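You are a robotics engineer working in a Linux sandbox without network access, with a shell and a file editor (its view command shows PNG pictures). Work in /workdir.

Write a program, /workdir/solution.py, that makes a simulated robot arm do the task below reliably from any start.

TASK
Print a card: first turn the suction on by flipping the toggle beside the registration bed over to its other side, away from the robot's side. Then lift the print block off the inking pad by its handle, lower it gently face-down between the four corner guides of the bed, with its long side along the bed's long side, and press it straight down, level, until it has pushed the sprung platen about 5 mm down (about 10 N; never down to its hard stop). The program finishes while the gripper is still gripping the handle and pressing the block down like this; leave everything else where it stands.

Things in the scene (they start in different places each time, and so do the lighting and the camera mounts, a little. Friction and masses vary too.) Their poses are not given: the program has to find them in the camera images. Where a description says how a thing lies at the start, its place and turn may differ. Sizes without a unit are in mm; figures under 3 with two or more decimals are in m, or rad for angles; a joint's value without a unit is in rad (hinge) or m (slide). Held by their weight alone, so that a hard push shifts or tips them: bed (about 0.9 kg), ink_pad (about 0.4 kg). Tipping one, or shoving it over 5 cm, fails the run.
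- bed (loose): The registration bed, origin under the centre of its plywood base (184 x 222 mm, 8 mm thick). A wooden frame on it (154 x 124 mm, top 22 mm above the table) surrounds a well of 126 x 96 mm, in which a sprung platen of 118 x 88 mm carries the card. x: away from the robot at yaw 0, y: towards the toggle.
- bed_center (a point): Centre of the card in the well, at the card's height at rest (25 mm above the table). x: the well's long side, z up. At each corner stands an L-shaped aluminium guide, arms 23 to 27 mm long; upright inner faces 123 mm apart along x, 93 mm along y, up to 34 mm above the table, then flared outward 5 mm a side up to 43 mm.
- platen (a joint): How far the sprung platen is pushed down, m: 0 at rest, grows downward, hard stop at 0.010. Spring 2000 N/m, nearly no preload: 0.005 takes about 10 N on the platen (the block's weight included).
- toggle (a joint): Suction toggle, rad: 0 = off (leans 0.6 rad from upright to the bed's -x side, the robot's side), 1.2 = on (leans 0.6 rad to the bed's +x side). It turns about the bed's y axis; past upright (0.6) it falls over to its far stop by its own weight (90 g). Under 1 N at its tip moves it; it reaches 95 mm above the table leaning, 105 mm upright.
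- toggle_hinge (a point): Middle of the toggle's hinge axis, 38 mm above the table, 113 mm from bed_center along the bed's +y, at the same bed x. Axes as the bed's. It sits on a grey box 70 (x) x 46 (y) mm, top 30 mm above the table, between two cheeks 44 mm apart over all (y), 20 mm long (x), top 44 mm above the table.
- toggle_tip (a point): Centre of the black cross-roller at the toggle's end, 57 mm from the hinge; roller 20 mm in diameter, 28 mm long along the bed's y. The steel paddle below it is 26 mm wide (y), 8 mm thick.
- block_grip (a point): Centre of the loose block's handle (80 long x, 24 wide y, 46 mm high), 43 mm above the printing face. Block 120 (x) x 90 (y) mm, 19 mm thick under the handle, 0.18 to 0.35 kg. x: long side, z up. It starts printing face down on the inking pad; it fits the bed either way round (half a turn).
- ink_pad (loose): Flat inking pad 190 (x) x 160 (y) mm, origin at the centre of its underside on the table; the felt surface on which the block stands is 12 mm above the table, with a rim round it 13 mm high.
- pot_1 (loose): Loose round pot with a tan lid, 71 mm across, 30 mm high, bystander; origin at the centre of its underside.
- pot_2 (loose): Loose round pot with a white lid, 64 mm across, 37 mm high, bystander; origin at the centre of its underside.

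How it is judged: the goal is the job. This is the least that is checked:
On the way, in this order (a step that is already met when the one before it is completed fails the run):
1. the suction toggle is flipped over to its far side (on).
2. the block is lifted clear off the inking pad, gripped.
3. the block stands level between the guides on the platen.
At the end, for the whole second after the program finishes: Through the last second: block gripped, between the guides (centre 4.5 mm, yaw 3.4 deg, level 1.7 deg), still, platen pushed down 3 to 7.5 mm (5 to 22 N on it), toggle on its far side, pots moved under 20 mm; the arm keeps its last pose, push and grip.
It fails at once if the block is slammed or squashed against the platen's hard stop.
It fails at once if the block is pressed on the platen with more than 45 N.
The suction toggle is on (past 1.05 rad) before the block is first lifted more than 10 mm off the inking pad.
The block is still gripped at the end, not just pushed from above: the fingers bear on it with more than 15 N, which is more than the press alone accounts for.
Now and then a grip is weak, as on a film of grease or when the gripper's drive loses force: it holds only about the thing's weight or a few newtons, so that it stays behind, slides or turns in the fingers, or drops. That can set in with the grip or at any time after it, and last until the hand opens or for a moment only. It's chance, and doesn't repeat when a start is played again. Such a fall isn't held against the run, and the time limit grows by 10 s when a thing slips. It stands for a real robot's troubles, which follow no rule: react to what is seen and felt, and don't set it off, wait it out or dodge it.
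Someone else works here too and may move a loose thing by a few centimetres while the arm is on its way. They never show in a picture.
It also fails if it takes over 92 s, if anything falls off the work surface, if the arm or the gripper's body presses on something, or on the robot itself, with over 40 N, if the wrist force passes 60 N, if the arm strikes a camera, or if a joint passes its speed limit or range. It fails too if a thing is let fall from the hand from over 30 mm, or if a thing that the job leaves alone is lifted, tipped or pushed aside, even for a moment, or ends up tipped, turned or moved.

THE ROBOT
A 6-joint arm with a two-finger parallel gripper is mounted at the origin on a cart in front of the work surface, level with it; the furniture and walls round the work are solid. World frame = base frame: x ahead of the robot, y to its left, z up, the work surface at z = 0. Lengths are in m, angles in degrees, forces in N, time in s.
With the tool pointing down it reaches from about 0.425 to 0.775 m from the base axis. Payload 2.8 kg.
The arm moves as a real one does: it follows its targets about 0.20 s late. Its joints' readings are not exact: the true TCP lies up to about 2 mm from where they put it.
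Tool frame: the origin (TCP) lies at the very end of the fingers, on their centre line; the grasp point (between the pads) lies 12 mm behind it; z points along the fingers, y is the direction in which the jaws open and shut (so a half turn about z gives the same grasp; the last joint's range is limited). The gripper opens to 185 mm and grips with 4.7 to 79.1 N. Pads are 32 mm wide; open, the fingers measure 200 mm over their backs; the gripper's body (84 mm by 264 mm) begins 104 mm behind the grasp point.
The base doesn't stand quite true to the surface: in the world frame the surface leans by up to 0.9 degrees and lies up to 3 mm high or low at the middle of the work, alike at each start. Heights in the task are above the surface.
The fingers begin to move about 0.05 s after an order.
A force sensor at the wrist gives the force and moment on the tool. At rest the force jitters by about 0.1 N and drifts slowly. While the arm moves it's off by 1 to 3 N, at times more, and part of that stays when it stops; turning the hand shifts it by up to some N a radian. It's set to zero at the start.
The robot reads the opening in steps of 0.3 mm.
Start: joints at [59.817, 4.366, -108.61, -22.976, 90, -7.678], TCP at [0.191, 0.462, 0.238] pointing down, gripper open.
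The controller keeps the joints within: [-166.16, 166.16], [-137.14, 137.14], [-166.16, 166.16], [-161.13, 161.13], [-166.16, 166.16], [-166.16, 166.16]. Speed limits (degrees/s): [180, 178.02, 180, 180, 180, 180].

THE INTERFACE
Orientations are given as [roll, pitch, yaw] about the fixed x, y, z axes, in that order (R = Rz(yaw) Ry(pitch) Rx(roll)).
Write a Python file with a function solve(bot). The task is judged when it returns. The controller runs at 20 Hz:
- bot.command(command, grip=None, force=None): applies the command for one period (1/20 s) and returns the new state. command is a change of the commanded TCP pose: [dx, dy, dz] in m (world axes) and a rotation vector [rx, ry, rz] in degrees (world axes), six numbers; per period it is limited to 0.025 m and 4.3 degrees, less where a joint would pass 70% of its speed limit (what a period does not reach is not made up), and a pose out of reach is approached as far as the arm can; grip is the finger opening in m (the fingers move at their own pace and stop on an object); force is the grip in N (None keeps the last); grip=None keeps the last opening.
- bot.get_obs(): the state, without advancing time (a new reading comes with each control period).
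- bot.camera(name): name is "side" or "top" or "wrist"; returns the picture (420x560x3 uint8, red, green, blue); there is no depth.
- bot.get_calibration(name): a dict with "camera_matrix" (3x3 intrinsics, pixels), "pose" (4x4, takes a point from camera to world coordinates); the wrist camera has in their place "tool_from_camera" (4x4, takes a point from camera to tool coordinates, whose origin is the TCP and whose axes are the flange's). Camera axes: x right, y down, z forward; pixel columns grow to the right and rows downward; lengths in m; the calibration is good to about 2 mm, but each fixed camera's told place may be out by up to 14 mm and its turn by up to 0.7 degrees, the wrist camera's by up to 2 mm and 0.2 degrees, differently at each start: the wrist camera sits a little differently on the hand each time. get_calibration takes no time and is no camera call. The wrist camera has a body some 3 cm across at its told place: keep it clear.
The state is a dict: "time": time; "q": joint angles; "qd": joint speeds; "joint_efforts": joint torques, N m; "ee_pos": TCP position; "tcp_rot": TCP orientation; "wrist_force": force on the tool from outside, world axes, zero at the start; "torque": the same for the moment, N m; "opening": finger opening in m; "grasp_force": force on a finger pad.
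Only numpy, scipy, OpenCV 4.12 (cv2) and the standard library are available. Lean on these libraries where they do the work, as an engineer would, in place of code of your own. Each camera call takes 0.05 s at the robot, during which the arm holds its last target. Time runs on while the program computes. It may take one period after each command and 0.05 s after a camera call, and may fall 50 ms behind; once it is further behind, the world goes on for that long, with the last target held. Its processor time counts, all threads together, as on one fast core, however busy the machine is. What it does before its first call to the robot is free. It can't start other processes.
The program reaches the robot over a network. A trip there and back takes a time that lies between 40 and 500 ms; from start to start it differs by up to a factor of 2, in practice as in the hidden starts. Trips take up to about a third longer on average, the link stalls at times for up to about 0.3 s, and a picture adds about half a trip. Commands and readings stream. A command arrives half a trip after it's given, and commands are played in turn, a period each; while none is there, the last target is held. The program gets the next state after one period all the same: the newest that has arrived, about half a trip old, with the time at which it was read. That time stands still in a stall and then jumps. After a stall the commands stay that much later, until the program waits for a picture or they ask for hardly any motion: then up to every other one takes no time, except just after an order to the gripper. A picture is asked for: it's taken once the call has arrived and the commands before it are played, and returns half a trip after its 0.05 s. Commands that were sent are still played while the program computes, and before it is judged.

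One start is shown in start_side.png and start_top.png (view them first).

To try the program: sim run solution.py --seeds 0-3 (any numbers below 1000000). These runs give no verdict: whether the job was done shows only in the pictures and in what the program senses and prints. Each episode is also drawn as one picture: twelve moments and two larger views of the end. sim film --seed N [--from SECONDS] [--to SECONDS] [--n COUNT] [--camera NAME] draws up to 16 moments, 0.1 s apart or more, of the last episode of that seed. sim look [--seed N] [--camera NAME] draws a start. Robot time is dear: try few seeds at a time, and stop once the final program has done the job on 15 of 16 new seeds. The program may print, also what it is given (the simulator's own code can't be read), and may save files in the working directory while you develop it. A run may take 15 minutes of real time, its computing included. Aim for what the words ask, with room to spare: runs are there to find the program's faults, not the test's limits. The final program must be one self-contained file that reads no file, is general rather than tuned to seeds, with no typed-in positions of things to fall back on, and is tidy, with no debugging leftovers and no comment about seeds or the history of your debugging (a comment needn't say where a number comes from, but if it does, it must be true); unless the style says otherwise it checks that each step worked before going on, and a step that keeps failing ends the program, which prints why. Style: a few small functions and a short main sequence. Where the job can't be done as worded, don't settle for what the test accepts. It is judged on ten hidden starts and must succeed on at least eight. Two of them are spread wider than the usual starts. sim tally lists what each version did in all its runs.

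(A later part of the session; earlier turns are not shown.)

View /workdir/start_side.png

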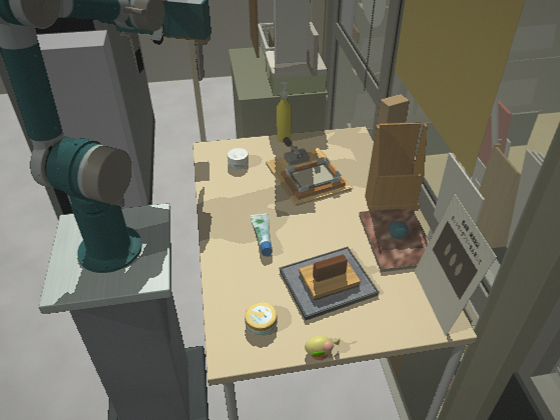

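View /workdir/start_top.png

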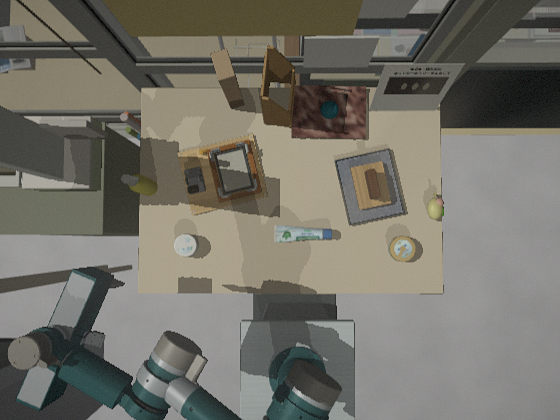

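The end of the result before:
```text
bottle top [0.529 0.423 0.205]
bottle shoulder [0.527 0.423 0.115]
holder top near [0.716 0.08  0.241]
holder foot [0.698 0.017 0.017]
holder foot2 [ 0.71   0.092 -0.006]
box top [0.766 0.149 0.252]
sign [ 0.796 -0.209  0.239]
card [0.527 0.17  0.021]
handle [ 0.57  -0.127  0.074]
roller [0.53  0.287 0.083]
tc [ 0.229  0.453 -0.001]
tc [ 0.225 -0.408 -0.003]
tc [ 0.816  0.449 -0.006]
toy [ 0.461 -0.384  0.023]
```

```bash
cd /workdir; cat > base.py <<'E'
import cv2, numpy as np, pickle
from scipy.spatial.transform import Rotation as Rot
np.set_printoptions(precision=4,suppress=True,linewidth=160)
BED=[(0,0,154,124,(140,80,35)),(0,0,126,96,(80,80,82)),(0,0,104,74,(185,185,175)),(0,113,70,46,(70,72,75))]
BLOCK=[(0,0,140,110,(90,92,97)),(0,0,120,90,(175,130,75)),(0,0,80,24,(55,28,15))]
def coarse(img,K,T,patches,z,res=.003):
    x0,y0,n=.25,-.45,(int(.6/res),int(.9/res))
    P=K@np.linalg.inv(T)[:3]
    H=P@np.array([[res,0,x0],[0,res,y0],[0,0,z],[0,0,1]])
    f=lambda a:(lambda l:np.dstack([l.mean(2),l[...,0]-l[...,2]]))(np.log(a.astype(np.float32)+10))
    o=f(cv2.warpPerspective(img,H,n,flags=cv2.INTER_LINEAR|cv2.WARP_INVERSE_MAP))
    r=48 if len(patches)==4 else 31
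    g=np.mgrid[-r:r+1,-r:r+1]*res*1000
    best=(-1,)
    for a in np.radians(np.arange(-90,90,5)):
        u=g[1]*np.cos(a)+g[0]*np.sin(a);v=-g[1]*np.sin(a)+g[0]*np.cos(a)
        t=np.zeros(u.shape+(3,),np.uint8)
        for cx,cy,w,h,c in patches: t[(abs(u-cx)<w/2)&(abs(v-cy)<h/2)]=c
        s=np.nan_to_num(cv2.matchTemplate(o,f(t),cv2.TM_CCOEFF_NORMED,mask=t.any(2).astype(np.uint8)),posinf=0)
        _,m,_,l=cv2.minMaxLoc(s)
        if m>best[0]:best=(m,x0+(l[0]+r)*res,y0+(l[1]+r)*res,a)
    return best
class Arm:
    def __init__(s,bot):
        s.bot=bot;s.o=bot.get_obs();s.p=s.o['ee_pos'].copy();s.R=Rot.from_euler('xyz',s.o['tcp_rot'],degrees=True);s.log=[]
    def step(s,p,R,**k):
        s.o=s.bot.command(np.r_[p-s.p,(R*s.R.inv()).as_rotvec(degrees=True)],**k);s.p,s.R=p,R;s.log.append((p,s.o))
    def move(s,p,R,v=.3):
        p=np.array(p,float);p0,R0=s.p,s.R;rv=(R*R0.inv()).as_rotvec();d=np.linalg.norm(p-p0)
        n=int(20*max(1.57*d/v,np.linalg.norm(rv)*1.57/1.0,np.sqrt(5*d/1.),.2))+1
        for i in range(1,n+1):
            u=(1-np.cos(np.pi*i/n))/2;s.step(p0+u*(p-p0),Rot.from_rotvec(u*rv)*R0)
    def hold(s,t,**k):
        for i in range(int(t*20)):s.step(s.p,s.R,**k)
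def down(a):return Rot.from_euler('xyz',[np.pi,0,a])
E
cat > t2.py <<'E'
from base import *
import time
c=pickle.load(open('data/p0.pkl','rb'))['top'][0]
for f in ['start_top.png']+[f'pics/look_{i}.png' for i in range(5,17)]:
    im=cv2.imread(f)[...,::-1].copy();t=time.process_time()
    print(np.array(coarse(im,c['camera_matrix'],c['pose'],BED,.025)),np.array(coarse(im,c['camera_matrix'],c['pose'],BLOCK,.032)),time.process_time()-t)
E
python3 t2.py
cat base.py - > probe1.py <<'E'
def solve(bot):
    A=Arm(bot);c=bot.get_calibration('top');im=bot.camera('top');w=bot.get_calibration('wrist')
    bed=coarse(im,c['camera_matrix'],c['pose'],BED,.025);blk=coarse(im,c['camera_matrix'],c['pose'],BLOCK,.032)
    D=dict(top=(c,im),w=w,bed=bed,blk=blk,shots=[])
    A.move([.42,.2,.24],down(0))
    for name,o,L in(('bed',bed,[(0,.03,.2),(0,.04,.13),(-.06,0,.13)]),('blk',blk,[(0,0,.2),(0,0,.13),(0,0,.09)])):
        for dx,dy,z in L:
            A.move([o[1]+dx,o[2]+dy,z],down(o[3]));A.hold(.7);im=bot.camera('wrist');A.hold(.05)
            D['shots'].append((name,im,A.o));print(A.o['time'],A.p-A.o['ee_pos'],A.o['tcp_rot'],A.o['wrist_force'])
    D['log']=A.log
    pickle.dump(D,open('data/p1_%d.pkl'%(bed[2]*1000),'wb'))
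E
```

```text
[0.6365 0.583  0.174  0.2618] [ 0.7486  0.541  -0.204   0.1745] 1.3151385500000001
[ 0.7432  0.535   0.168  -0.3491] [ 0.8364  0.577  -0.129   0.2618] 1.338016069
[ 0.7661  0.52   -0.213   0.2618] [ 0.8157  0.616   0.261  -0.0873] 1.3454846699999998
[ 0.7275  0.565  -0.168   0.    ] [0.7839 0.556  0.159  0.0873] 1.3628610600000002
[ 0.7465  0.556  -0.15    0.    ] [ 0.8451  0.577   0.156  -0.1745] 1.265904109
[ 0.7338  0.565   0.207  -0.2618] [ 0.8066  0.547  -0.144  -0.0873] 1.2793088600000004
[ 0.7273  0.529  -0.222  -0.0873] [ 0.7984  0.526   0.201  -0.1745] 1.387064059
[ 0.7477  0.571  -0.222   0.0873] [ 0.8449  0.607   0.183  -0.0873] 1.3204026800000008
[ 0.759   0.559  -0.135  -0.1745] [0.8326 0.574  0.279  0.1745] 1.2404001400000002
[0.7373 0.532  0.201  0.1745] [ 0.8087  0.577  -0.159  -0.1745] 1.29104918
[ 0.7257  0.58   -0.216   0.1745] [0.8307 0.553  0.177  0.0873] 1.2551137790000002
[ 0.7554  0.571   0.162  -0.1745] [ 0.8234  0.562  -0.171   0.1745] 1.1694943400000017
[ 0.7418  0.472   0.186  -0.3491] [ 0.7954  0.508  -0.174  -0.1745] 1.19336032
```

```bash
cd /workdir; sim run probe1.py --seeds 0; sim run probe1.py --seeds 4;sim run probe1.py --seeds 6; ls data; cat > t3.py <<'E'
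from base import *
import glob
R=[]
for f in sorted(glob.glob('data/p1*')):
    D=pickle.load(open(f,'rb'));R.append(np.vstack([D['shots'][i][1] for i in (0,1,4,5)]))
cv2.imwrite('m1.png',np.hstack(R)[...,::-1])
E
python3 t3.py
```

View /workdir/m1.png

```text
seed 0: ran (15.89 s, 1.08 s of it while the program computed)
  peaks (forces smoothed over 0.04 s; joint_speed as a share of its limit): {'wrist_N': 1.64, 'joint_speed': 0.33}
  printed:
    5.0417 [-0.0002 -0.0004 -0.0008] [179.9858  -0.11   -20.001 ] [ 4.0908 -6.1636 -0.0514]
    6.7083 [-0.0003 -0.0005 -0.0009] [179.994   -0.1192 -19.9991] [ 4.2978 -5.9125  0.0288]
    8.4333 [-0.0003 -0.0004 -0.0007] [179.9808  -0.1034 -20.0067] [ 4.3056 -6.0264  0.1156]
    11.2083 [-0.0002 -0.0004 -0.0007] [179.9781  -0.1041  15.0043] [ 3.7246 -2.6653 -0.0436]
    12.875 [-0.0003 -0.0004 -0.0009] [179.9787  -0.1143  14.9998] [ 3.8354 -2.5738  0.2004]
    14.425 [-0.0003 -0.0004 -0.0008] [179.98    -0.1131  15.0005] [ 3.7661 -2.7252  0.0806]
seed 0 drawn, picture: /workdir/pics/film_2_0.png
1 run
seed 4: ran (17.25 s, 0.94 s of it while the program computed)
  peaks (forces smoothed over 0.04 s; joint_speed as a share of its limit): {'wrist_N': 1.64, 'joint_speed': 0.22}
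  printed:
    5.2583 [-0.0003 -0.0005 -0.0009] [179.9986  -0.1369 -14.9993] [ 0.4113  3.4333 -0.0499]
    7.1 [-0.0003 -0.0005 -0.0009] [179.9916  -0.1202 -15.0015] [0.5405 3.2256 0.1745]
    9.0 [-0.0003 -0.0004 -0.0007] [179.9812  -0.1078 -15.0062] [ 0.5781  3.3296 -0.1048]
    12.1 [-0.0002 -0.0004 -0.0008] [179.9797  -0.107   -4.9963] [ 0.1778  3.181  -0.0616]
    13.925 [-0.0003 -0.0004 -0.0009] [179.9796  -0.1222  -4.9996] [0.2253 3.1993 0.1352]
    15.65 [-0.0003 -0.0004 -0.0008] [179.9812  -0.1154  -5.0009] [0.1424 3.067  0.1234]
seed 4 drawn, picture: /workdir/pics/film_3_4.png
1 run
seed 6: ran (18.9 s, 1.09 s of it while the program computed)
  peaks (forces smoothed over 0.04 s; joint_speed as a share of its limit): {'wrist_N': 1.65, 'joint_speed': 0.21}
  printed:
    6.7583 [-0.0002 -0.0004 -0.0008] [179.9822  -0.1061   5.0038] [ 1.7682 -2.4567 -0.151 ]
    8.5333 [-0.0003 -0.0004 -0.0009] [179.983   -0.1152   5.0088] [ 1.7536 -2.5994  0.1637]
    10.3583 [-0.0003 -0.0005 -0.0008] [179.9996  -0.1207   5.0084] [ 1.7403 -2.3967  0.1801]
    13.8333 [-0.0002 -0.0004 -0.0008] [179.9883  -0.1061  -5.0012] [ 1.7993 -3.4335  0.052 ]
    15.6167 [-0.0003 -0.0005 -0.0009] [179.989   -0.1197  -4.9987] [ 1.7815 -3.1014  0.1678]
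    17.3667 [-0.0003 -0.0005 -0.0008] [179.988   -0.1148  -4.9964] [ 1.8078 -3.2033  0.1943]
seed 6 drawn, picture: /workdir/pics/film_4_6.png
1 run
p0.pkl
p1_-249.pkl
p1_167.pkl
p1_180.pkl
```

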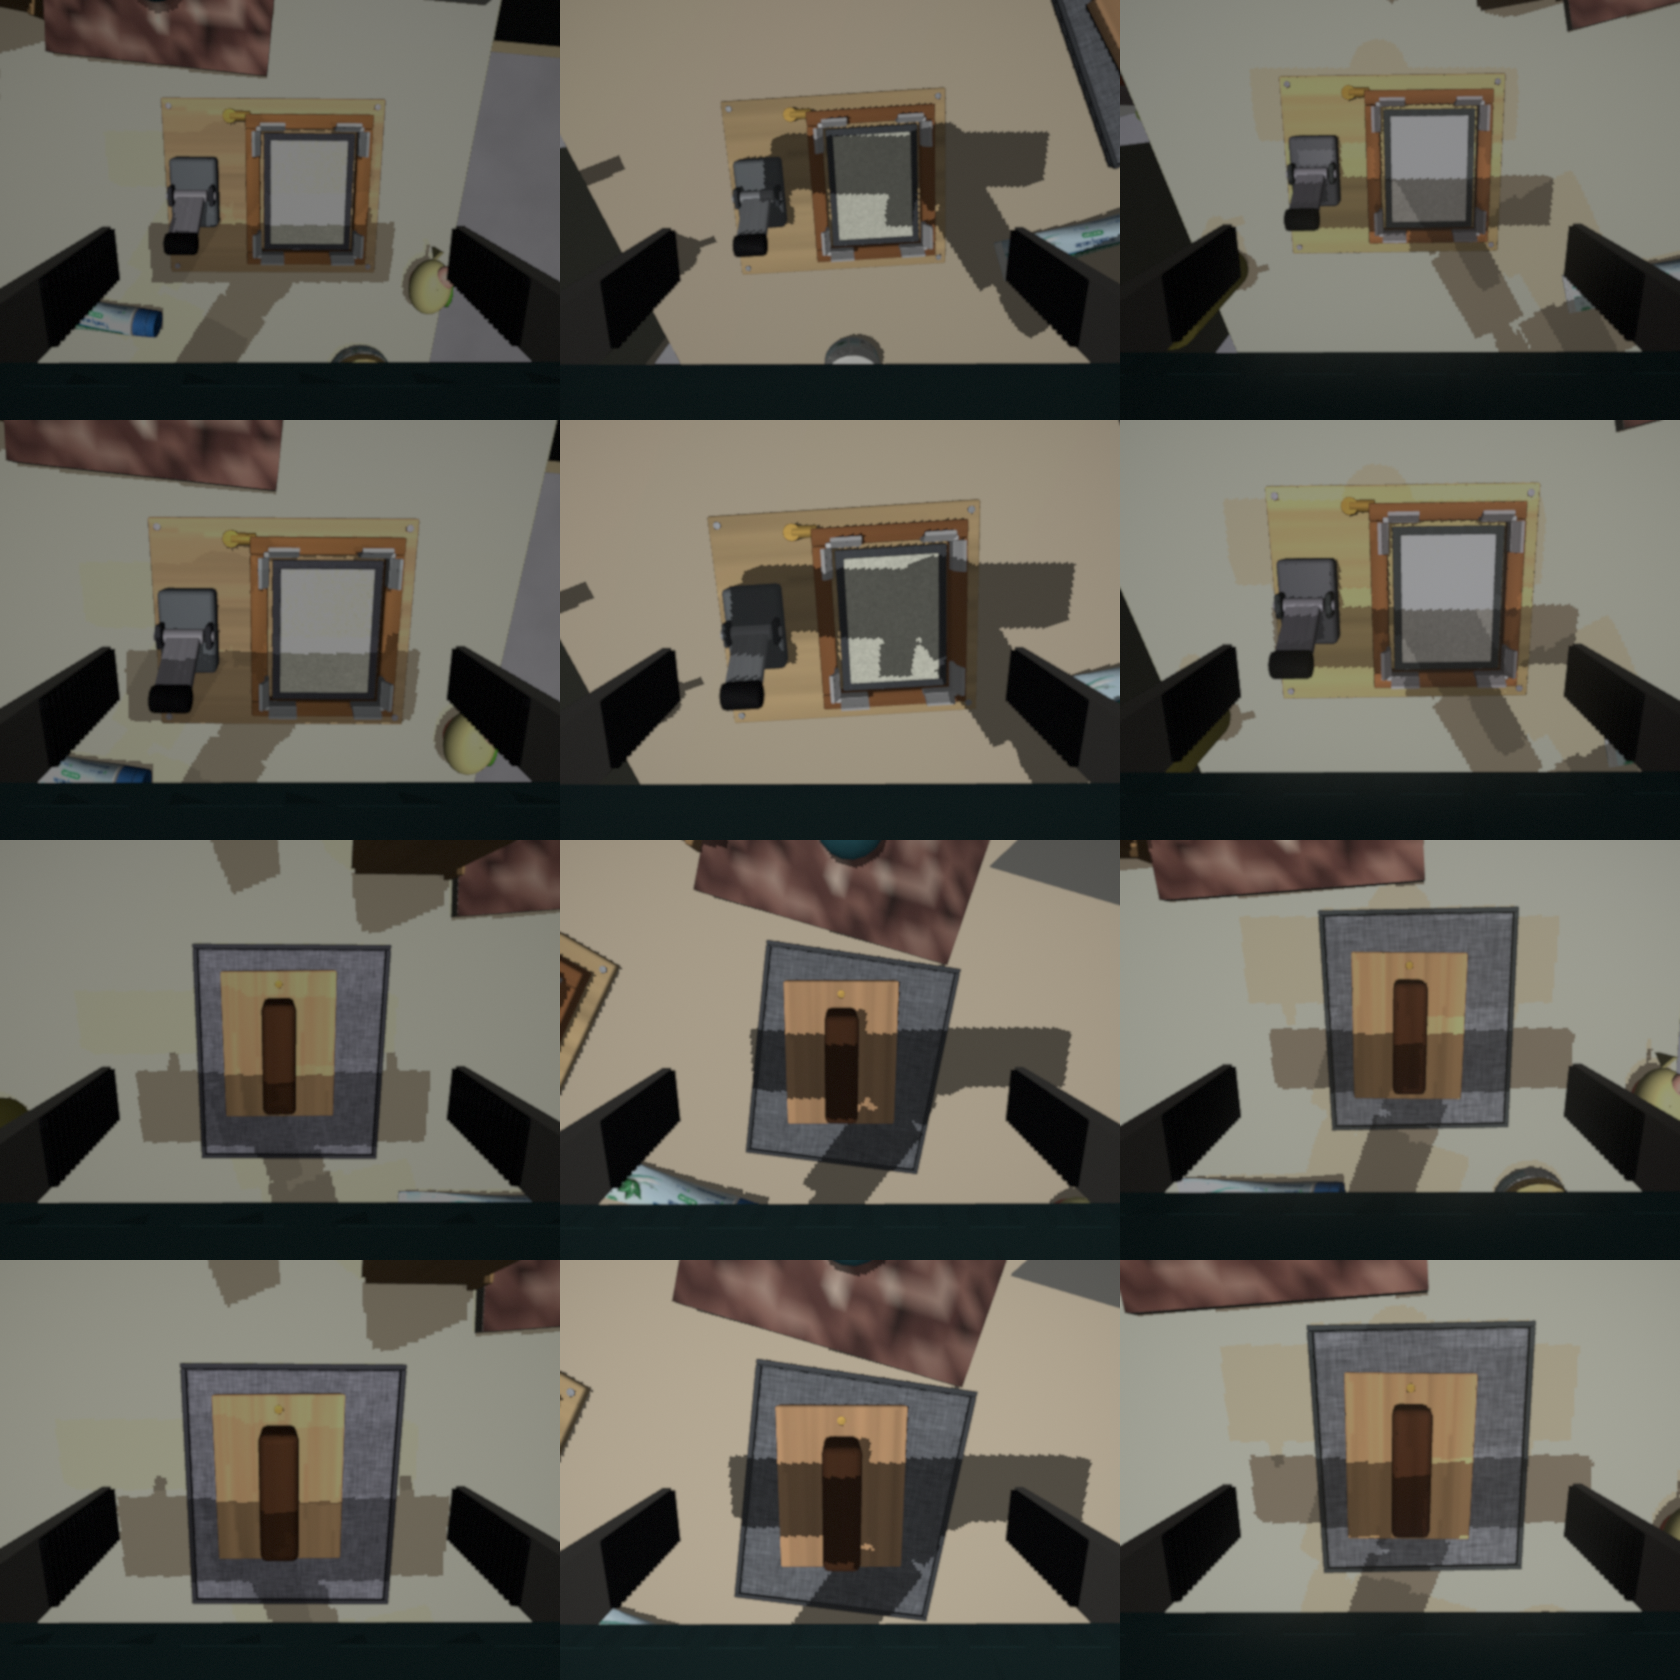

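```bash
cd /workdir; cat > t3.py <<'E'
from base import *
import glob
R=[]
for f in sorted(glob.glob('data/p1*'))[1:]:
    D=pickle.load(open(f,'rb'))
    for i in (1,5):
        im=D['shots'][i][1][60:320,140:420];l=np.log(im.astype(np.float32)+8)
        ch=np.clip((l[...,0]-l[...,2])*170+50,0,255).astype(np.uint8)
        R.append(cv2.resize(np.hstack([np.clip(im*1.4,0,255).astype(np.uint8),np.dstack([ch]*3)]),None,fx=3,fy=3,interpolation=cv2.INTER_CUBIC))
cv2.imwrite('m1.png',np.vstack(R[::2])[...,::-1]);cv2.imwrite('m2.png',np.vstack(R[1::2])[...,::-1])
E
python3 t3.py
```

View /workdir/m1.png

View /workdir/m2.png

View /workdir/pics/film_2_0.png

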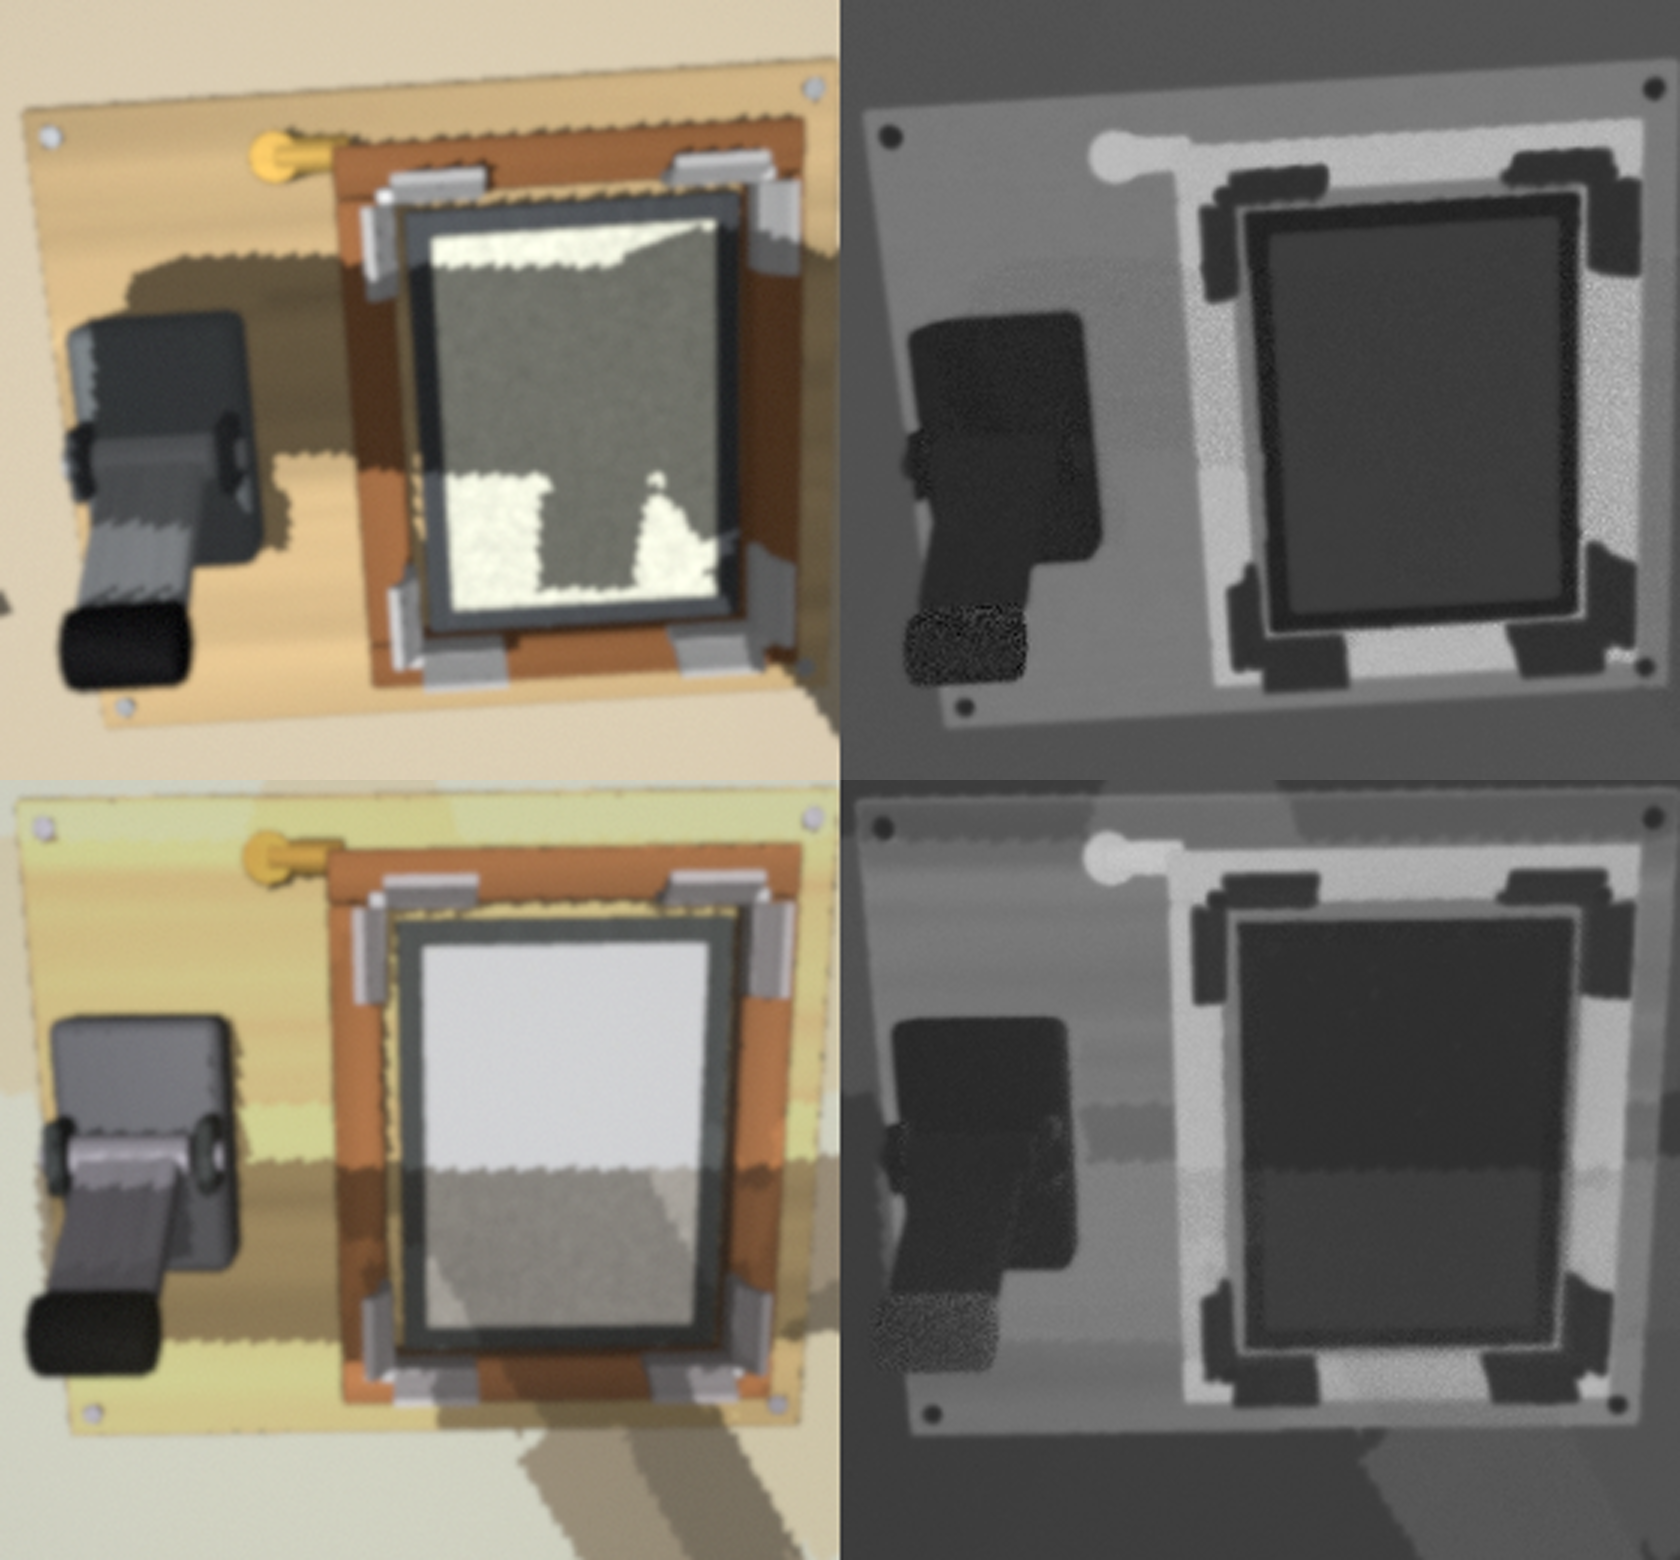

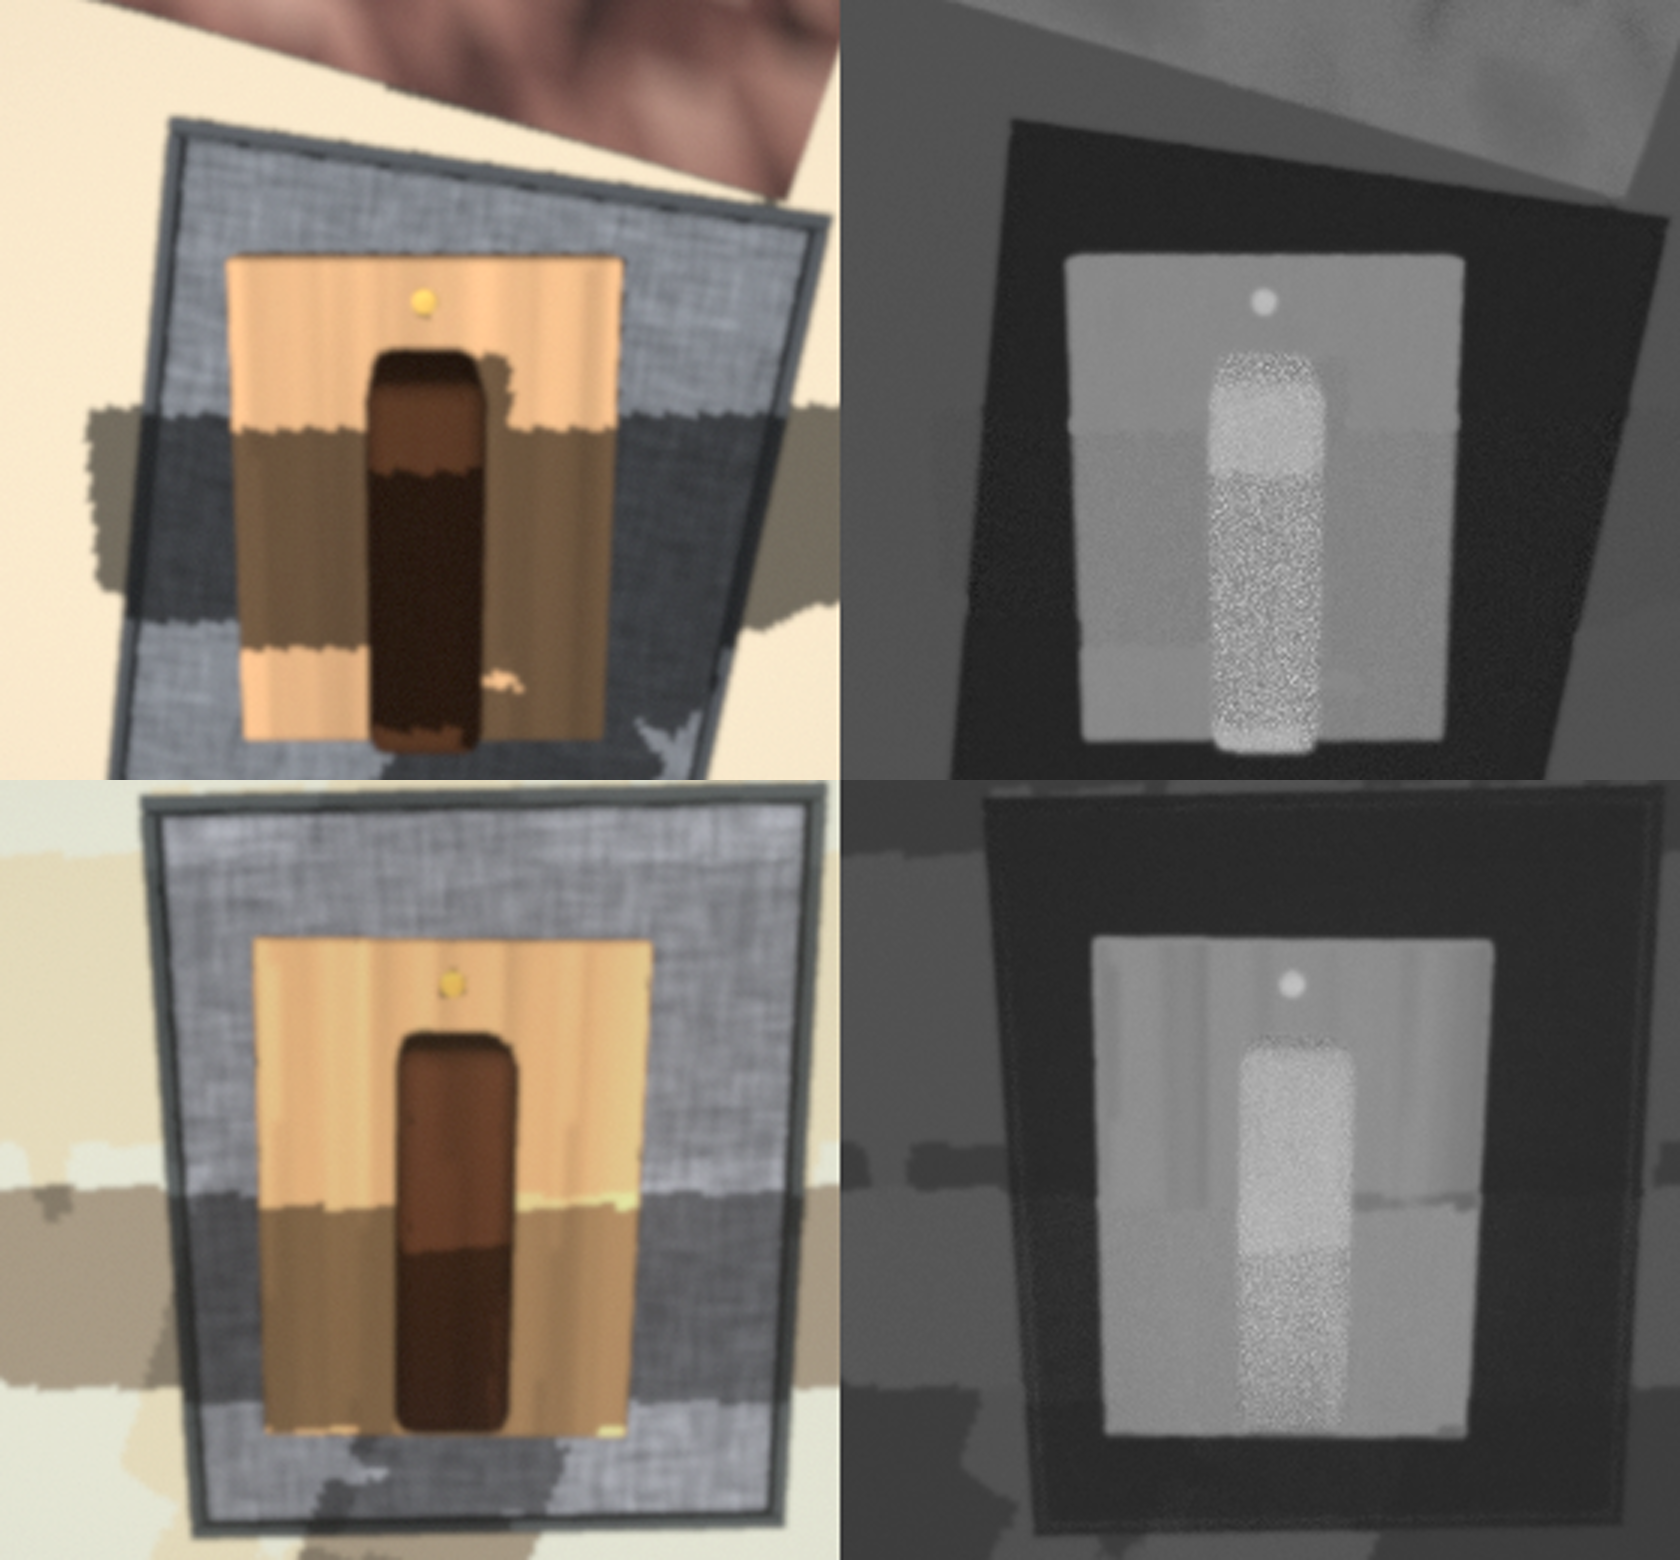

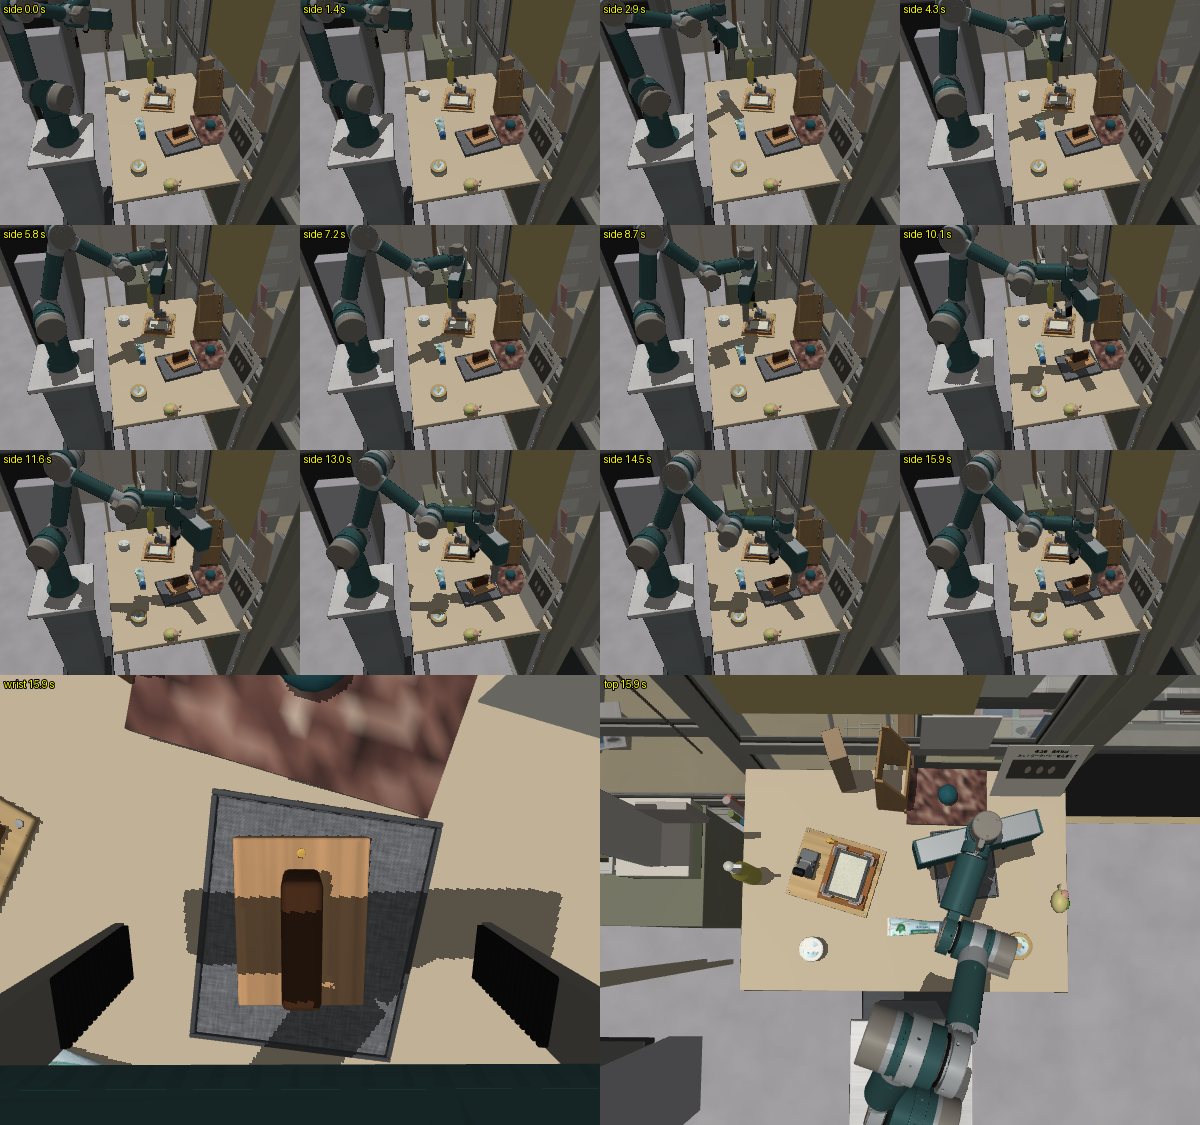

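```bash
cd /workdir; cat > vision.py <<'E'
"""Print a card: flip the suction toggle, then press the print block onto the bed's platen.

Poses are 4x4 matrices in metres. The bed's frame lies on the table under the card's centre,
the block's in the centre of its printing face.
"""
from itertools import product

import cv2
import numpy as np
from scipy.ndimage import map_coordinates
from scipy.optimize import least_squares
from scipy.spatial.transform import Rotation


# ---------------------------------------------------------------- geometry

def pose(x=0.0, y=0.0, z=0.0, roll=0.0, pitch=0.0, yaw=0.0):
    matrix = np.eye(4)
    matrix[:3, :3] = Rotation.from_euler("xyz", [roll, pitch, yaw], degrees=True).as_matrix()
    matrix[:3, 3] = x, y, z
    return matrix


def gap(a, b):
    """Distance (m) and angle (degrees) between two poses."""
    step = np.linalg.inv(a) @ b
    return np.linalg.norm(step[:3, 3]), np.degrees(Rotation.from_matrix(step[:3, :3]).magnitude())


def outline(y, length, width, bottom, top, warmth, brightness):
    """Samples round a box (mm), rows of: x, y, bottom, top, outward normal, contrast outwards."""
    rows = []
    for nx, ny in (1, 0), (-1, 0), (0, 1), (0, -1):
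        half = (width if nx else length) / 2 - 5
        for s in np.linspace(-half, half, int(half / 2) + 1):
            place = np.array([nx * length / 2 + ny * s, y + ny * width / 2 + nx * s, bottom, top])
            rows.append([*place / 1000, nx, ny, warmth, brightness])
    return np.array(rows)


BED = np.vstack([outline(34, 184, 222, 0, 8, -1, 0),     # plywood base
                 outline(0, 154, 124, 8, 22, -1, 0),     # frame
                 outline(0, 118, 88, 21, 25, 1, 0),      # platen
                 outline(0, 104, 74, 25, 25, 0, -1),     # card
                 outline(113, 70, 46, 10, 28, 1, 0)])    # toggle box
BLOCK = np.vstack([outline(0, 120, 90, 3, 19, -1, 0),    # body
                   outline(0, 80, 24, 23, 62, 0, 1)])    # handle, less its rounding


# ---------------------------------------------------------------- vision

class View:
    """A picture as warmth (log red/blue, nearly free of shadows) and log brightness."""

    def __init__(self, image, intrinsics, camera):
        log = np.log(cv2.GaussianBlur(image.astype(np.float32), (0, 0), 0.7) + 8)
        self.layers = [log[..., 0] - log[..., 2], 0.4 * log.mean(axis=2)]
        self.clear = np.ones(image.shape[:2], np.uint8)
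        self.camera = camera
        self.projection = intrinsics @ np.linalg.inv(camera)[:3]

    def pixels(self, frame, points):
        matrix = self.projection @ frame
        rays = points @ matrix[:, :3].T + matrix[:, 3]
        return rays[..., :2] / rays[..., 2:]

    def sample(self, layer, frame, points):
        return map_coordinates(layer, np.moveaxis(self.pixels(frame, points), -1, 0)[::-1], order=1)

    def hide(self, frame, *extents):
        """Ignore what lies behind a box."""
        corners = self.pixels(frame, np.array(list(product(*extents))))
        cv2.fillConvexPoly(self.clear, cv2.convexHull(corners.astype(np.int32)), 0)

    def silhouette(self, model, frame):
        """Points and normals of the model's outline: a side facing the camera ends at its foot."""
        eye = (np.linalg.inv(frame) @ self.camera)[:2, 3]
        facing = np.sum((eye - model[:, :2]) * model[:, 4:6], axis=1) > 0
        points = np.c_[model[:, :2], np.where(facing, model[:, 2], model[:, 3])]
        return points, np.c_[model[:, 4:6], np.zeros(len(model))]


def search(view, model, guess, reach, turn, cell=0.002, radius=80):
    """Best match of the model's edges within reach (m) and turn (degrees) of the guess."""
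    half = radius + int(reach / cell)
    height = np.median(model[:, 3])
    to_image = view.projection @ guess @ [[cell, 0, 0], [0, cell, 0], [0, 0, height], [0, 0, 1]]
    warp = to_image @ [[1, 0, -half], [0, 1, -half], [0, 0, 1]]
    *layers, clear = [cv2.warpPerspective(layer, warp, (2 * half + 1,) * 2,
                                          flags=cv2.INTER_LINEAR | cv2.WARP_INVERSE_MAP)
                      for layer in [*view.layers, view.clear]]
    slopes = [np.dstack(np.gradient(cv2.GaussianBlur(layer, (0, 0), 1))[::-1]) for layer in layers]
    edges = np.dstack([s / (np.linalg.norm(s, axis=2, keepdims=True) + 0.03) for s in slopes])
    edges *= cv2.erode(clear, None, iterations=2)[..., None]
    matches = []
    for yaw in np.arange(-turn, turn + 1, 3):
        turned = pose(yaw=yaw)
        points, normals = view.silhouette(model, guess @ turned)
        cells = cv2.perspectiveTransform(view.pixels(guess @ turned, points)[None], np.linalg.inv(to_image))[0]
        cols, rows = np.clip(np.rint(cells).astype(int) + radius, 0, 2 * radius).T
        normals = normals @ turned[:2, :3].T
        template = np.zeros((2 * radius + 1, 2 * radius + 1, 4), np.float32)
        template[rows, cols] = np.c_[normals * model[:, 6:7], normals * model[:, 7:8]]
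        _, score, _, place = cv2.minMaxLoc(cv2.matchTemplate(edges, template, cv2.TM_CCORR))
        matches.append((score, *(np.array(place) + radius - half) * cell, yaw))
    score, x, y, yaw = max(matches)
    return guess @ pose(x, y, yaw=yaw), score / len(model)


def edge_offsets(view, model, frame, points, normals, span):
    """How far along each normal the nearby picture edge lies, and whether there is one."""
    steps = np.linspace(-span, span, 41)
    line = points[:, None] + steps[:, None] * normals[:, None]
    across = 0.0007 * normals[:, None]
    strength = np.abs(sum(sign[:, None] * (view.sample(layer, frame, line + across) - view.sample(layer, frame, line - across))
                          for sign, layer in zip(model[:, 6:].T, view.layers)))
    best = strength.argmax(axis=1)
    return steps[best], (strength.max(axis=1) > 0.03) & (best > 0) & (best < len(steps) - 1)


def refine(view, model, frame, free, spans=(0.004, 0.0025, 0.0015)):
    """Fit the free ones of x, y, z, roll, pitch, yaw; also returns the share of edges that agree."""
    axes = np.diag([0.001] * 3 + [1] * 3)[free]
    for span in spans:
        points, normals = view.silhouette(model, frame)
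        visible = view.sample(view.clear, frame, points) > 0
        offsets, found = edge_offsets(view, model, frame, points, normals, span)
        use = visible & found
        if use.sum() < 25:
            return frame, 0.0
        points, normals, offsets = points[use], normals[use], offsets[use]
        seen = view.pixels(frame, points + offsets[:, None] * normals)
        along = view.pixels(frame, points + np.cross(normals, [0, 0, 0.001])) - view.pixels(frame, points)
        across = along[:, ::-1] * [1, -1] / np.linalg.norm(along, axis=1, keepdims=True)
        fit = least_squares(lambda v: np.sum((view.pixels(frame @ pose(*v @ axes), points) - seen) * across, axis=1),
                            np.zeros(len(free)), loss="cauchy", f_scale=0.5, ftol=1e-4)
        frame = frame @ pose(*fit.x @ axes)
    return frame, np.sum(np.abs(fit.fun) < 1) / visible.sum()
E
cat > t4.py <<'E'
from vision import *
import pickle,glob,time
np.set_printoptions(precision=2,suppress=True,linewidth=200)
def show(T): return np.r_[T[:3,3]*1000,Rotation.from_matrix(T[:3,:3]).as_euler('xyz',degrees=True)]
for f in sorted(glob.glob('data/p1*')):
    D=pickle.load(open(f,'rb'));c,im=D['top'];v=View(im,c['camera_matrix'],c['pose']);G={}
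    for n,m,z in(('bed',BED,0),('blk',BLOCK,.012)):
        t=time.process_time();G[n],s=search(v,m,pose(.55,0,z),.35,90);print('top',n,show(G[n]),s,time.process_time()-t)
    for n,im,o in D['shots']:
        m=BED if n=='bed' else BLOCK;t=time.process_time()
        v=View(im,D['w']['camera_matrix'],pose(*o['ee_pos'],*o['tcp_rot'])@D['w']['tool_from_camera'])
        g,s=search(v,m,G[n],.06,15);T,q=refine(v,m,g,[0,1,2,3,4,5]);print(n,show(T),round(s,2),round(q,2),round(time.process_time()-t,2))
        p,nn=v.silhouette(m,T);off,ok=edge_offsets(v,m,T,p,nn,.003)
        grp=np.r_[0,np.cumsum(np.any(np.diff(m[:,2:],axis=0)!=0,axis=1))]
        print('       ',np.array([np.median(off[grp==k])*1000 for k in range(grp[-1]+1)]))
for p,o in D['log'][-75:]:print(o['time'],(p-o['ee_pos'])*1000,abs(o['qd']).max().round(2),o['wrist_force'])
E
python3 t4.py
```

```text
top bed [ 556. -248.    0.    0.    0.    6.] 0.5988032843476983 1.4402353
top blk [578. 162.  12.   0.   0.  -3.] 0.6917469938036421 1.4095475290000001
bed [ 555.21 -245.28   -0.58    1.79    0.06    4.5 ] 0.58 0.71 0.1
        [ 0.3  -0.15  0.   -0.15 -0.3   0.15  0.   -0.3  -0.45  1.2  -0.3   2.25  0.75  2.4   1.2   1.35 -1.65 -0.75 -0.3  -2.17]
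bed [ 555.   -245.13   -0.04    1.7     0.12    4.57] 0.58 0.68 0.1
        [ 0.15 -1.05 -0.15 -0.15 -0.3   0.45  0.   -0.15 -0.3   0.9  -0.3   1.13  0.75  2.4   1.13  1.35 -1.5  -1.2   0.15 -2.02]
bed [ 555.32 -244.95   -0.15    1.24    0.02    4.66] 0.58 0.72 0.1
        [ 0.15  0.15  0.   -0.3  -0.3  -0.15 -0.3   0.    0.3   1.8  -0.3  -0.07  0.9   1.5   1.05  1.05 -0.52 -0.37 -0.6  -2.4 ]
blk [580.37 164.43  15.41   0.53   1.07  -4.71] 0.81 0.85 0.08
        [-0.15 -0.15  0.15  0.15 -1.8  -0.15 -0.22 -1.27]
blk [579.92 163.99  15.22  -0.4   -1.07  -4.58] 0.81 0.86 0.09
        [ 0.    0.    0.    0.15 -0.45 -1.8  -0.9  -0.15]
blk [579.74 164.04  15.15  -0.12  -0.54  -4.68] 0.82 0.89 0.1
        [ 0.    0.    0.15  0.   -0.37 -1.12 -0.6  -0.15]
top bed [536. 168.   0.   0.   0. -18.] 0.6190394466495855 1.3717492700000005
top blk [ 578. -130.   12.    0.    0.   15.] 0.77066201223454 1.3193906489999998
bed [526.99 167.43  -0.78   1.99   0.27 -16.47] 0.56 0.71 0.09
        [ 0.   -0.22 -0.3   0.    0.    0.15 -0.3  -0.15 -0.07  1.65 -0.3  -0.37  0.9   2.25  1.35  1.35 -0.6  -1.28 -0.3  -1.35]
bed [526.47 167.09   0.14   1.84   0.32 -16.44] 0.55 0.7 0.09
        [ 0.   -0.6  -0.07 -0.15  0.    0.   -0.15  0.    0.    1.28 -0.15  0.15  0.75  2.1   1.2   1.43 -0.37 -1.5  -0.07 -1.35]
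bed [526.79 167.52   0.25   1.09  -0.1  -16.44] 0.56 0.69 0.09
        [ 0.    0.15  0.15 -0.45 -0.15 -0.15 -0.45 -0.15 -0.07  0.75 -0.07 -0.07  1.2   1.65  1.35  1.05  0.08 -1.65 -0.6  -1.8 ]
blk [ 573.14 -129.47   16.31    0.67   -3.28   14.83] 0.82 0.86 0.08
        [ 0.   -0.15  0.15  0.15  0.15 -3.   -0.3  -1.05]
blk [ 572.13 -129.75   14.27   -0.16   -2.03   14.95] 0.8 0.82 0.08
        [-0.15 -0.15  0.3   0.15  0.45 -2.48 -0.97 -0.3 ]
blk [ 572.04 -129.66   14.21    0.43   -1.09   14.94] 0.81 0.85 0.08
        [ 0.    0.    0.15  0.15  0.   -1.43 -0.3  -0.6 ]
top bed [566. 182.   0.   0.   0. -15.] 0.6476397223797323 1.33831201
top blk [ 536. -166.   12.    0.    0.   -6.] 0.7295651503012214 1.3441055889999998
bed [577.64 178.96  -2.59   1.87  -0.49 -14.3 ] 0.6 0.73 0.09
        [ 0.3   0.    0.15 -0.15 -0.15  0.   -0.15 -0.3  -0.45  0.75 -0.3  -0.15  1.05  1.8   1.2   1.05 -0.9   0.38 -0.6  -1.95]
bed [577.36 178.72  -1.77   1.75  -0.37 -14.26] 0.59 0.67 0.09
        [ 0.3  -0.15  0.   -0.15  0.    0.75  0.   -0.3  -0.45  0.75 -0.15  0.83  0.9   1.8   1.2   1.05 -1.12  1.13  0.08 -1.8 ]
bed [577.56 179.43  -1.82   1.18   0.12 -14.28] 0.54 0.68 0.09
        [-0.45  0.08  0.15 -0.15 -0.3  -0.3  -0.6   0.    0.15  0.15  0.   -0.15  1.05  1.5   0.98  0.9  -0.75 -0.75 -0.37 -2.1 ]
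blk [ 551.93 -172.15   12.35   -0.24    0.39   -5.58] 0.79 0.94 0.08
        [-0.15  0.    0.15  0.15 -1.05 -0.3  -0.75 -0.3 ]
blk [ 551.48 -171.83   11.66   -0.16   -0.58   -5.55] 0.77 0.92 0.08
        [ 0.    0.    0.08  0.15 -0.22 -1.43 -0.6  -0.3 ]
blk [ 551.32 -171.74   11.25   -0.03    0.17   -5.49] 0.81 0.99 0.08
        [ 0.    0.    0.15  0.15 -0.67 -0.15 -0.3  -0.3 ]
10.45 [  12.72 -129.39   27.78] 39.47 [ 0.38  3.67 -0.35]
10.4917 [  12.39 -126.16   27.09] 38.94 [-0.46  2.89 -0.56]
10.5417 [  11.81 -119.64   25.76] 38.27 [-0.33  2.91 -0.28]
10.6 [  11.01 -109.94   23.79] 37.05 [ 0.23  2.43 -1.22]
10.65 [  10.29 -101.8    21.71] 35.78 [-0.25  2.41 -0.47]
10.7 [  9.43 -92.84  19.02] 34.0 [ 0.56  2.43 -0.48]
10.7333 [  8.82 -87.4   17.16] 32.72 [ 0.11  1.65 -0.34]
10.7833 [  7.77 -76.93  14.23] 30.98 [ 0.07  2.38 -0.44]
10.8333 [  6.83 -65.94  11.71] 28.56 [ 0.67  2.46 -0.34]
10.875 [  6.1  -56.86   9.8 ] 26.83 [-0.21  2.67 -0.11]
10.9333 [  5.24 -45.12   7.5 ] 23.88 [ 0.55  2.92 -0.01]
10.9833 [  4.54 -36.04   5.7 ] 21.19 [0.71 3.23 0.09]
11.025 [  4.04 -29.25   4.33] 18.87 [0.28 3.08 0.65]
11.075 [  3.47 -22.02   2.86] 16.24 [-0.08  3.29  0.63]
11.1417 [  2.73 -14.08   1.3 ] 12.52 [0.47 2.56 0.44]
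11.2 [ 1.9  -8.78  0.25] 9.2 [0.15 2.32 0.02]
11.25 [ 1.31 -5.53 -0.26] 6.48 [ 0.16  2.56 -0.03]
11.3 [ 0.88 -3.44 -0.53] 4.26 [0.05 2.63 0.07]
11.35 [ 0.63 -2.2  -0.61] 2.69 [-0.08  2.76 -0.18]
11.3917 [ 0.5  -1.6  -0.62] 1.98 [-0.12  3.15 -0.09]
11.4417 [ 0.37 -1.2  -0.62] 1.29 [0.04 3.26 0.01]
11.4917 [ 0.29 -0.98 -0.59] 0.86 [ 0.27  3.16 -0.07]
11.5417 [ 0.16 -0.84 -0.62] 0.74 [-0.06  3.28 -0.18]
12.1 [-0.24 -0.45 -0.77] 0.16 [ 0.18  3.18 -0.06]
12.15 [-0.25 -0.46 -1.98] 0.15 [ 0.2   3.11 -0.08]
12.1917 [-0.24 -0.42 -5.47] 0.19 [ 0.11  3.24 -0.09]
12.25 [ -0.23  -0.42 -11.03] 0.07 [ 0.33  3.37 -0.19]
12.2917 [ -0.25  -0.43 -18.28] 0.2 [ 0.27  3.19 -0.2 ]
12.325 [ -0.26  -0.42 -26.71] 0.15 [0.22 3.21 0.02]
12.4 [ -0.23  -0.42 -35.76] 0.1 [0.26 3.16 0.  ]
12.45 [ -0.25  -0.41 -44.83] 0.19 [ 0.19  3.2  -0.03]
12.4833 [ -0.25  -0.4  -53.23] 0.42 [0.09 3.37 0.03]
12.525 [ -0.25  -0.42 -60.27] 1.12 [0.23 3.1  0.34]
12.5833 [ -0.81  -0.17 -65.23] 9.18 [-0.15  3.35  0.19]
12.65 [ -2.61   0.62 -66.61] 18.85 [0.93 3.21 2.01]
12.7 [ -2.82   0.73 -63.14] 22.48 [0.27 3.42 1.24]
12.7333 [ -2.67   0.64 -58.87] 25.39 [-0.1   3.54  0.62]
12.7833 [ -2.42   0.55 -51.49] 28.79 [0.49 3.07 0.66]
12.85 [ -2.06   0.37 -40.81] 30.36 [-0.13  3.25 -0.01]
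12.9 [ -1.89   0.28 -32.76] 30.36 [0.22 2.79 0.41]
12.95 [ -1.67   0.22 -25.  ] 28.12 [ 0.02  2.79 -0.28]
13.0 [ -1.34   0.07 -17.84] 24.13 [ 0.58  3.4  -0.3 ]
13.0417 [ -1.    -0.1  -12.73] 19.5 [ 0.41  3.03 -0.72]
13.0833 [-0.69 -0.21 -8.65] 15.29 [ 0.03  3.41 -0.96]
13.1333 [-0.55 -0.3  -5.4 ] 11.05 [ 0.14  2.95 -1.15]
13.2 [-0.61 -0.26 -3.27] 6.7 [ 0.31  3.33 -0.38]
13.2333 [-0.71 -0.22 -2.81] 4.95 [ 0.13  3.28 -0.21]
13.275 [-0.82 -0.16 -2.54] 3.36 [0.12 3.26 0.07]
13.3417 [-0.87 -0.14 -2.26] 2.02 [-0.08  3.27  0.29]
13.4 [-0.84 -0.17 -2.07] 1.07 [0.09 3.15 0.21]
13.925 [-0.32 -0.39 -0.9 ] 0.16 [0.23 3.2  0.14]
13.975 [-0.3  -0.4  -2.06] 0.13 [0.21 3.34 0.13]
14.0417 [-0.27 -0.4  -5.49] 0.1 [0.27 3.38 0.2 ]
14.0917 [ -0.27  -0.42 -10.82] 0.06 [0.28 3.17 0.12]
14.1417 [ -0.26  -0.41 -17.33] 0.13 [0.26 3.23 0.17]
14.1917 [ -0.28  -0.41 -24.29] 0.14 [0.33 3.21 0.15]
14.2417 [ -0.28  -0.43 -30.81] 0.18 [0.16 3.13 0.08]
14.2917 [ -0.25  -0.42 -36.12] 0.2 [0.2  3.09 0.02]
14.325 [ -0.28  -0.43 -39.57] 0.58 [0.11 3.11 0.04]
14.3583 [ -0.35  -0.37 -40.77] 1.59 [0.07 3.1  0.31]
14.4083 [ -0.58  -0.25 -40.4 ] 5.17 [0.37 3.06 0.68]
14.4833 [ -1.06  -0.06 -38.04] 12.61 [0.25 2.81 1.71]
14.4917 [ -1.11  -0.02 -37.59] 13.33 [-0.16  2.59  1.67]
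14.5917 [ -1.03  -0.06 -28.67] 20.71 [-0.24  2.79  0.98]
14.6333 [ -0.79  -0.2  -23.75] 21.67 [0.07 3.25 0.64]
14.6667 [ -0.52  -0.3  -19.61] 21.32 [0.13 3.23 0.09]
14.6917 [ -0.33  -0.39 -16.61] 20.44 [-0.36  3.3  -0.46]
14.775 [ 0.47 -0.73 -7.78] 14.19 [ 0.21  2.61 -0.81]
14.8417 [ 0.73 -0.85 -3.55] 8.72 [ 0.24  3.14 -0.76]
14.8917 [ 0.56 -0.8  -2.05] 5.9 [ 0.2   3.08 -1.03]
14.925 [ 0.32 -0.67 -1.68] 4.44 [ 0.2   3.1  -0.37]
14.975 [-0.06 -0.51 -1.55] 2.76 [ 0.2   2.98 -0.09]
15.025 [-0.36 -0.39 -1.62] 1.88 [0.25 2.8  0.02]
15.0917 [-0.54 -0.29 -1.63] 0.82 [0.01 2.74 0.05]
15.65 [-0.27 -0.42 -0.84] 0.1 [0.14 3.07 0.12]
```

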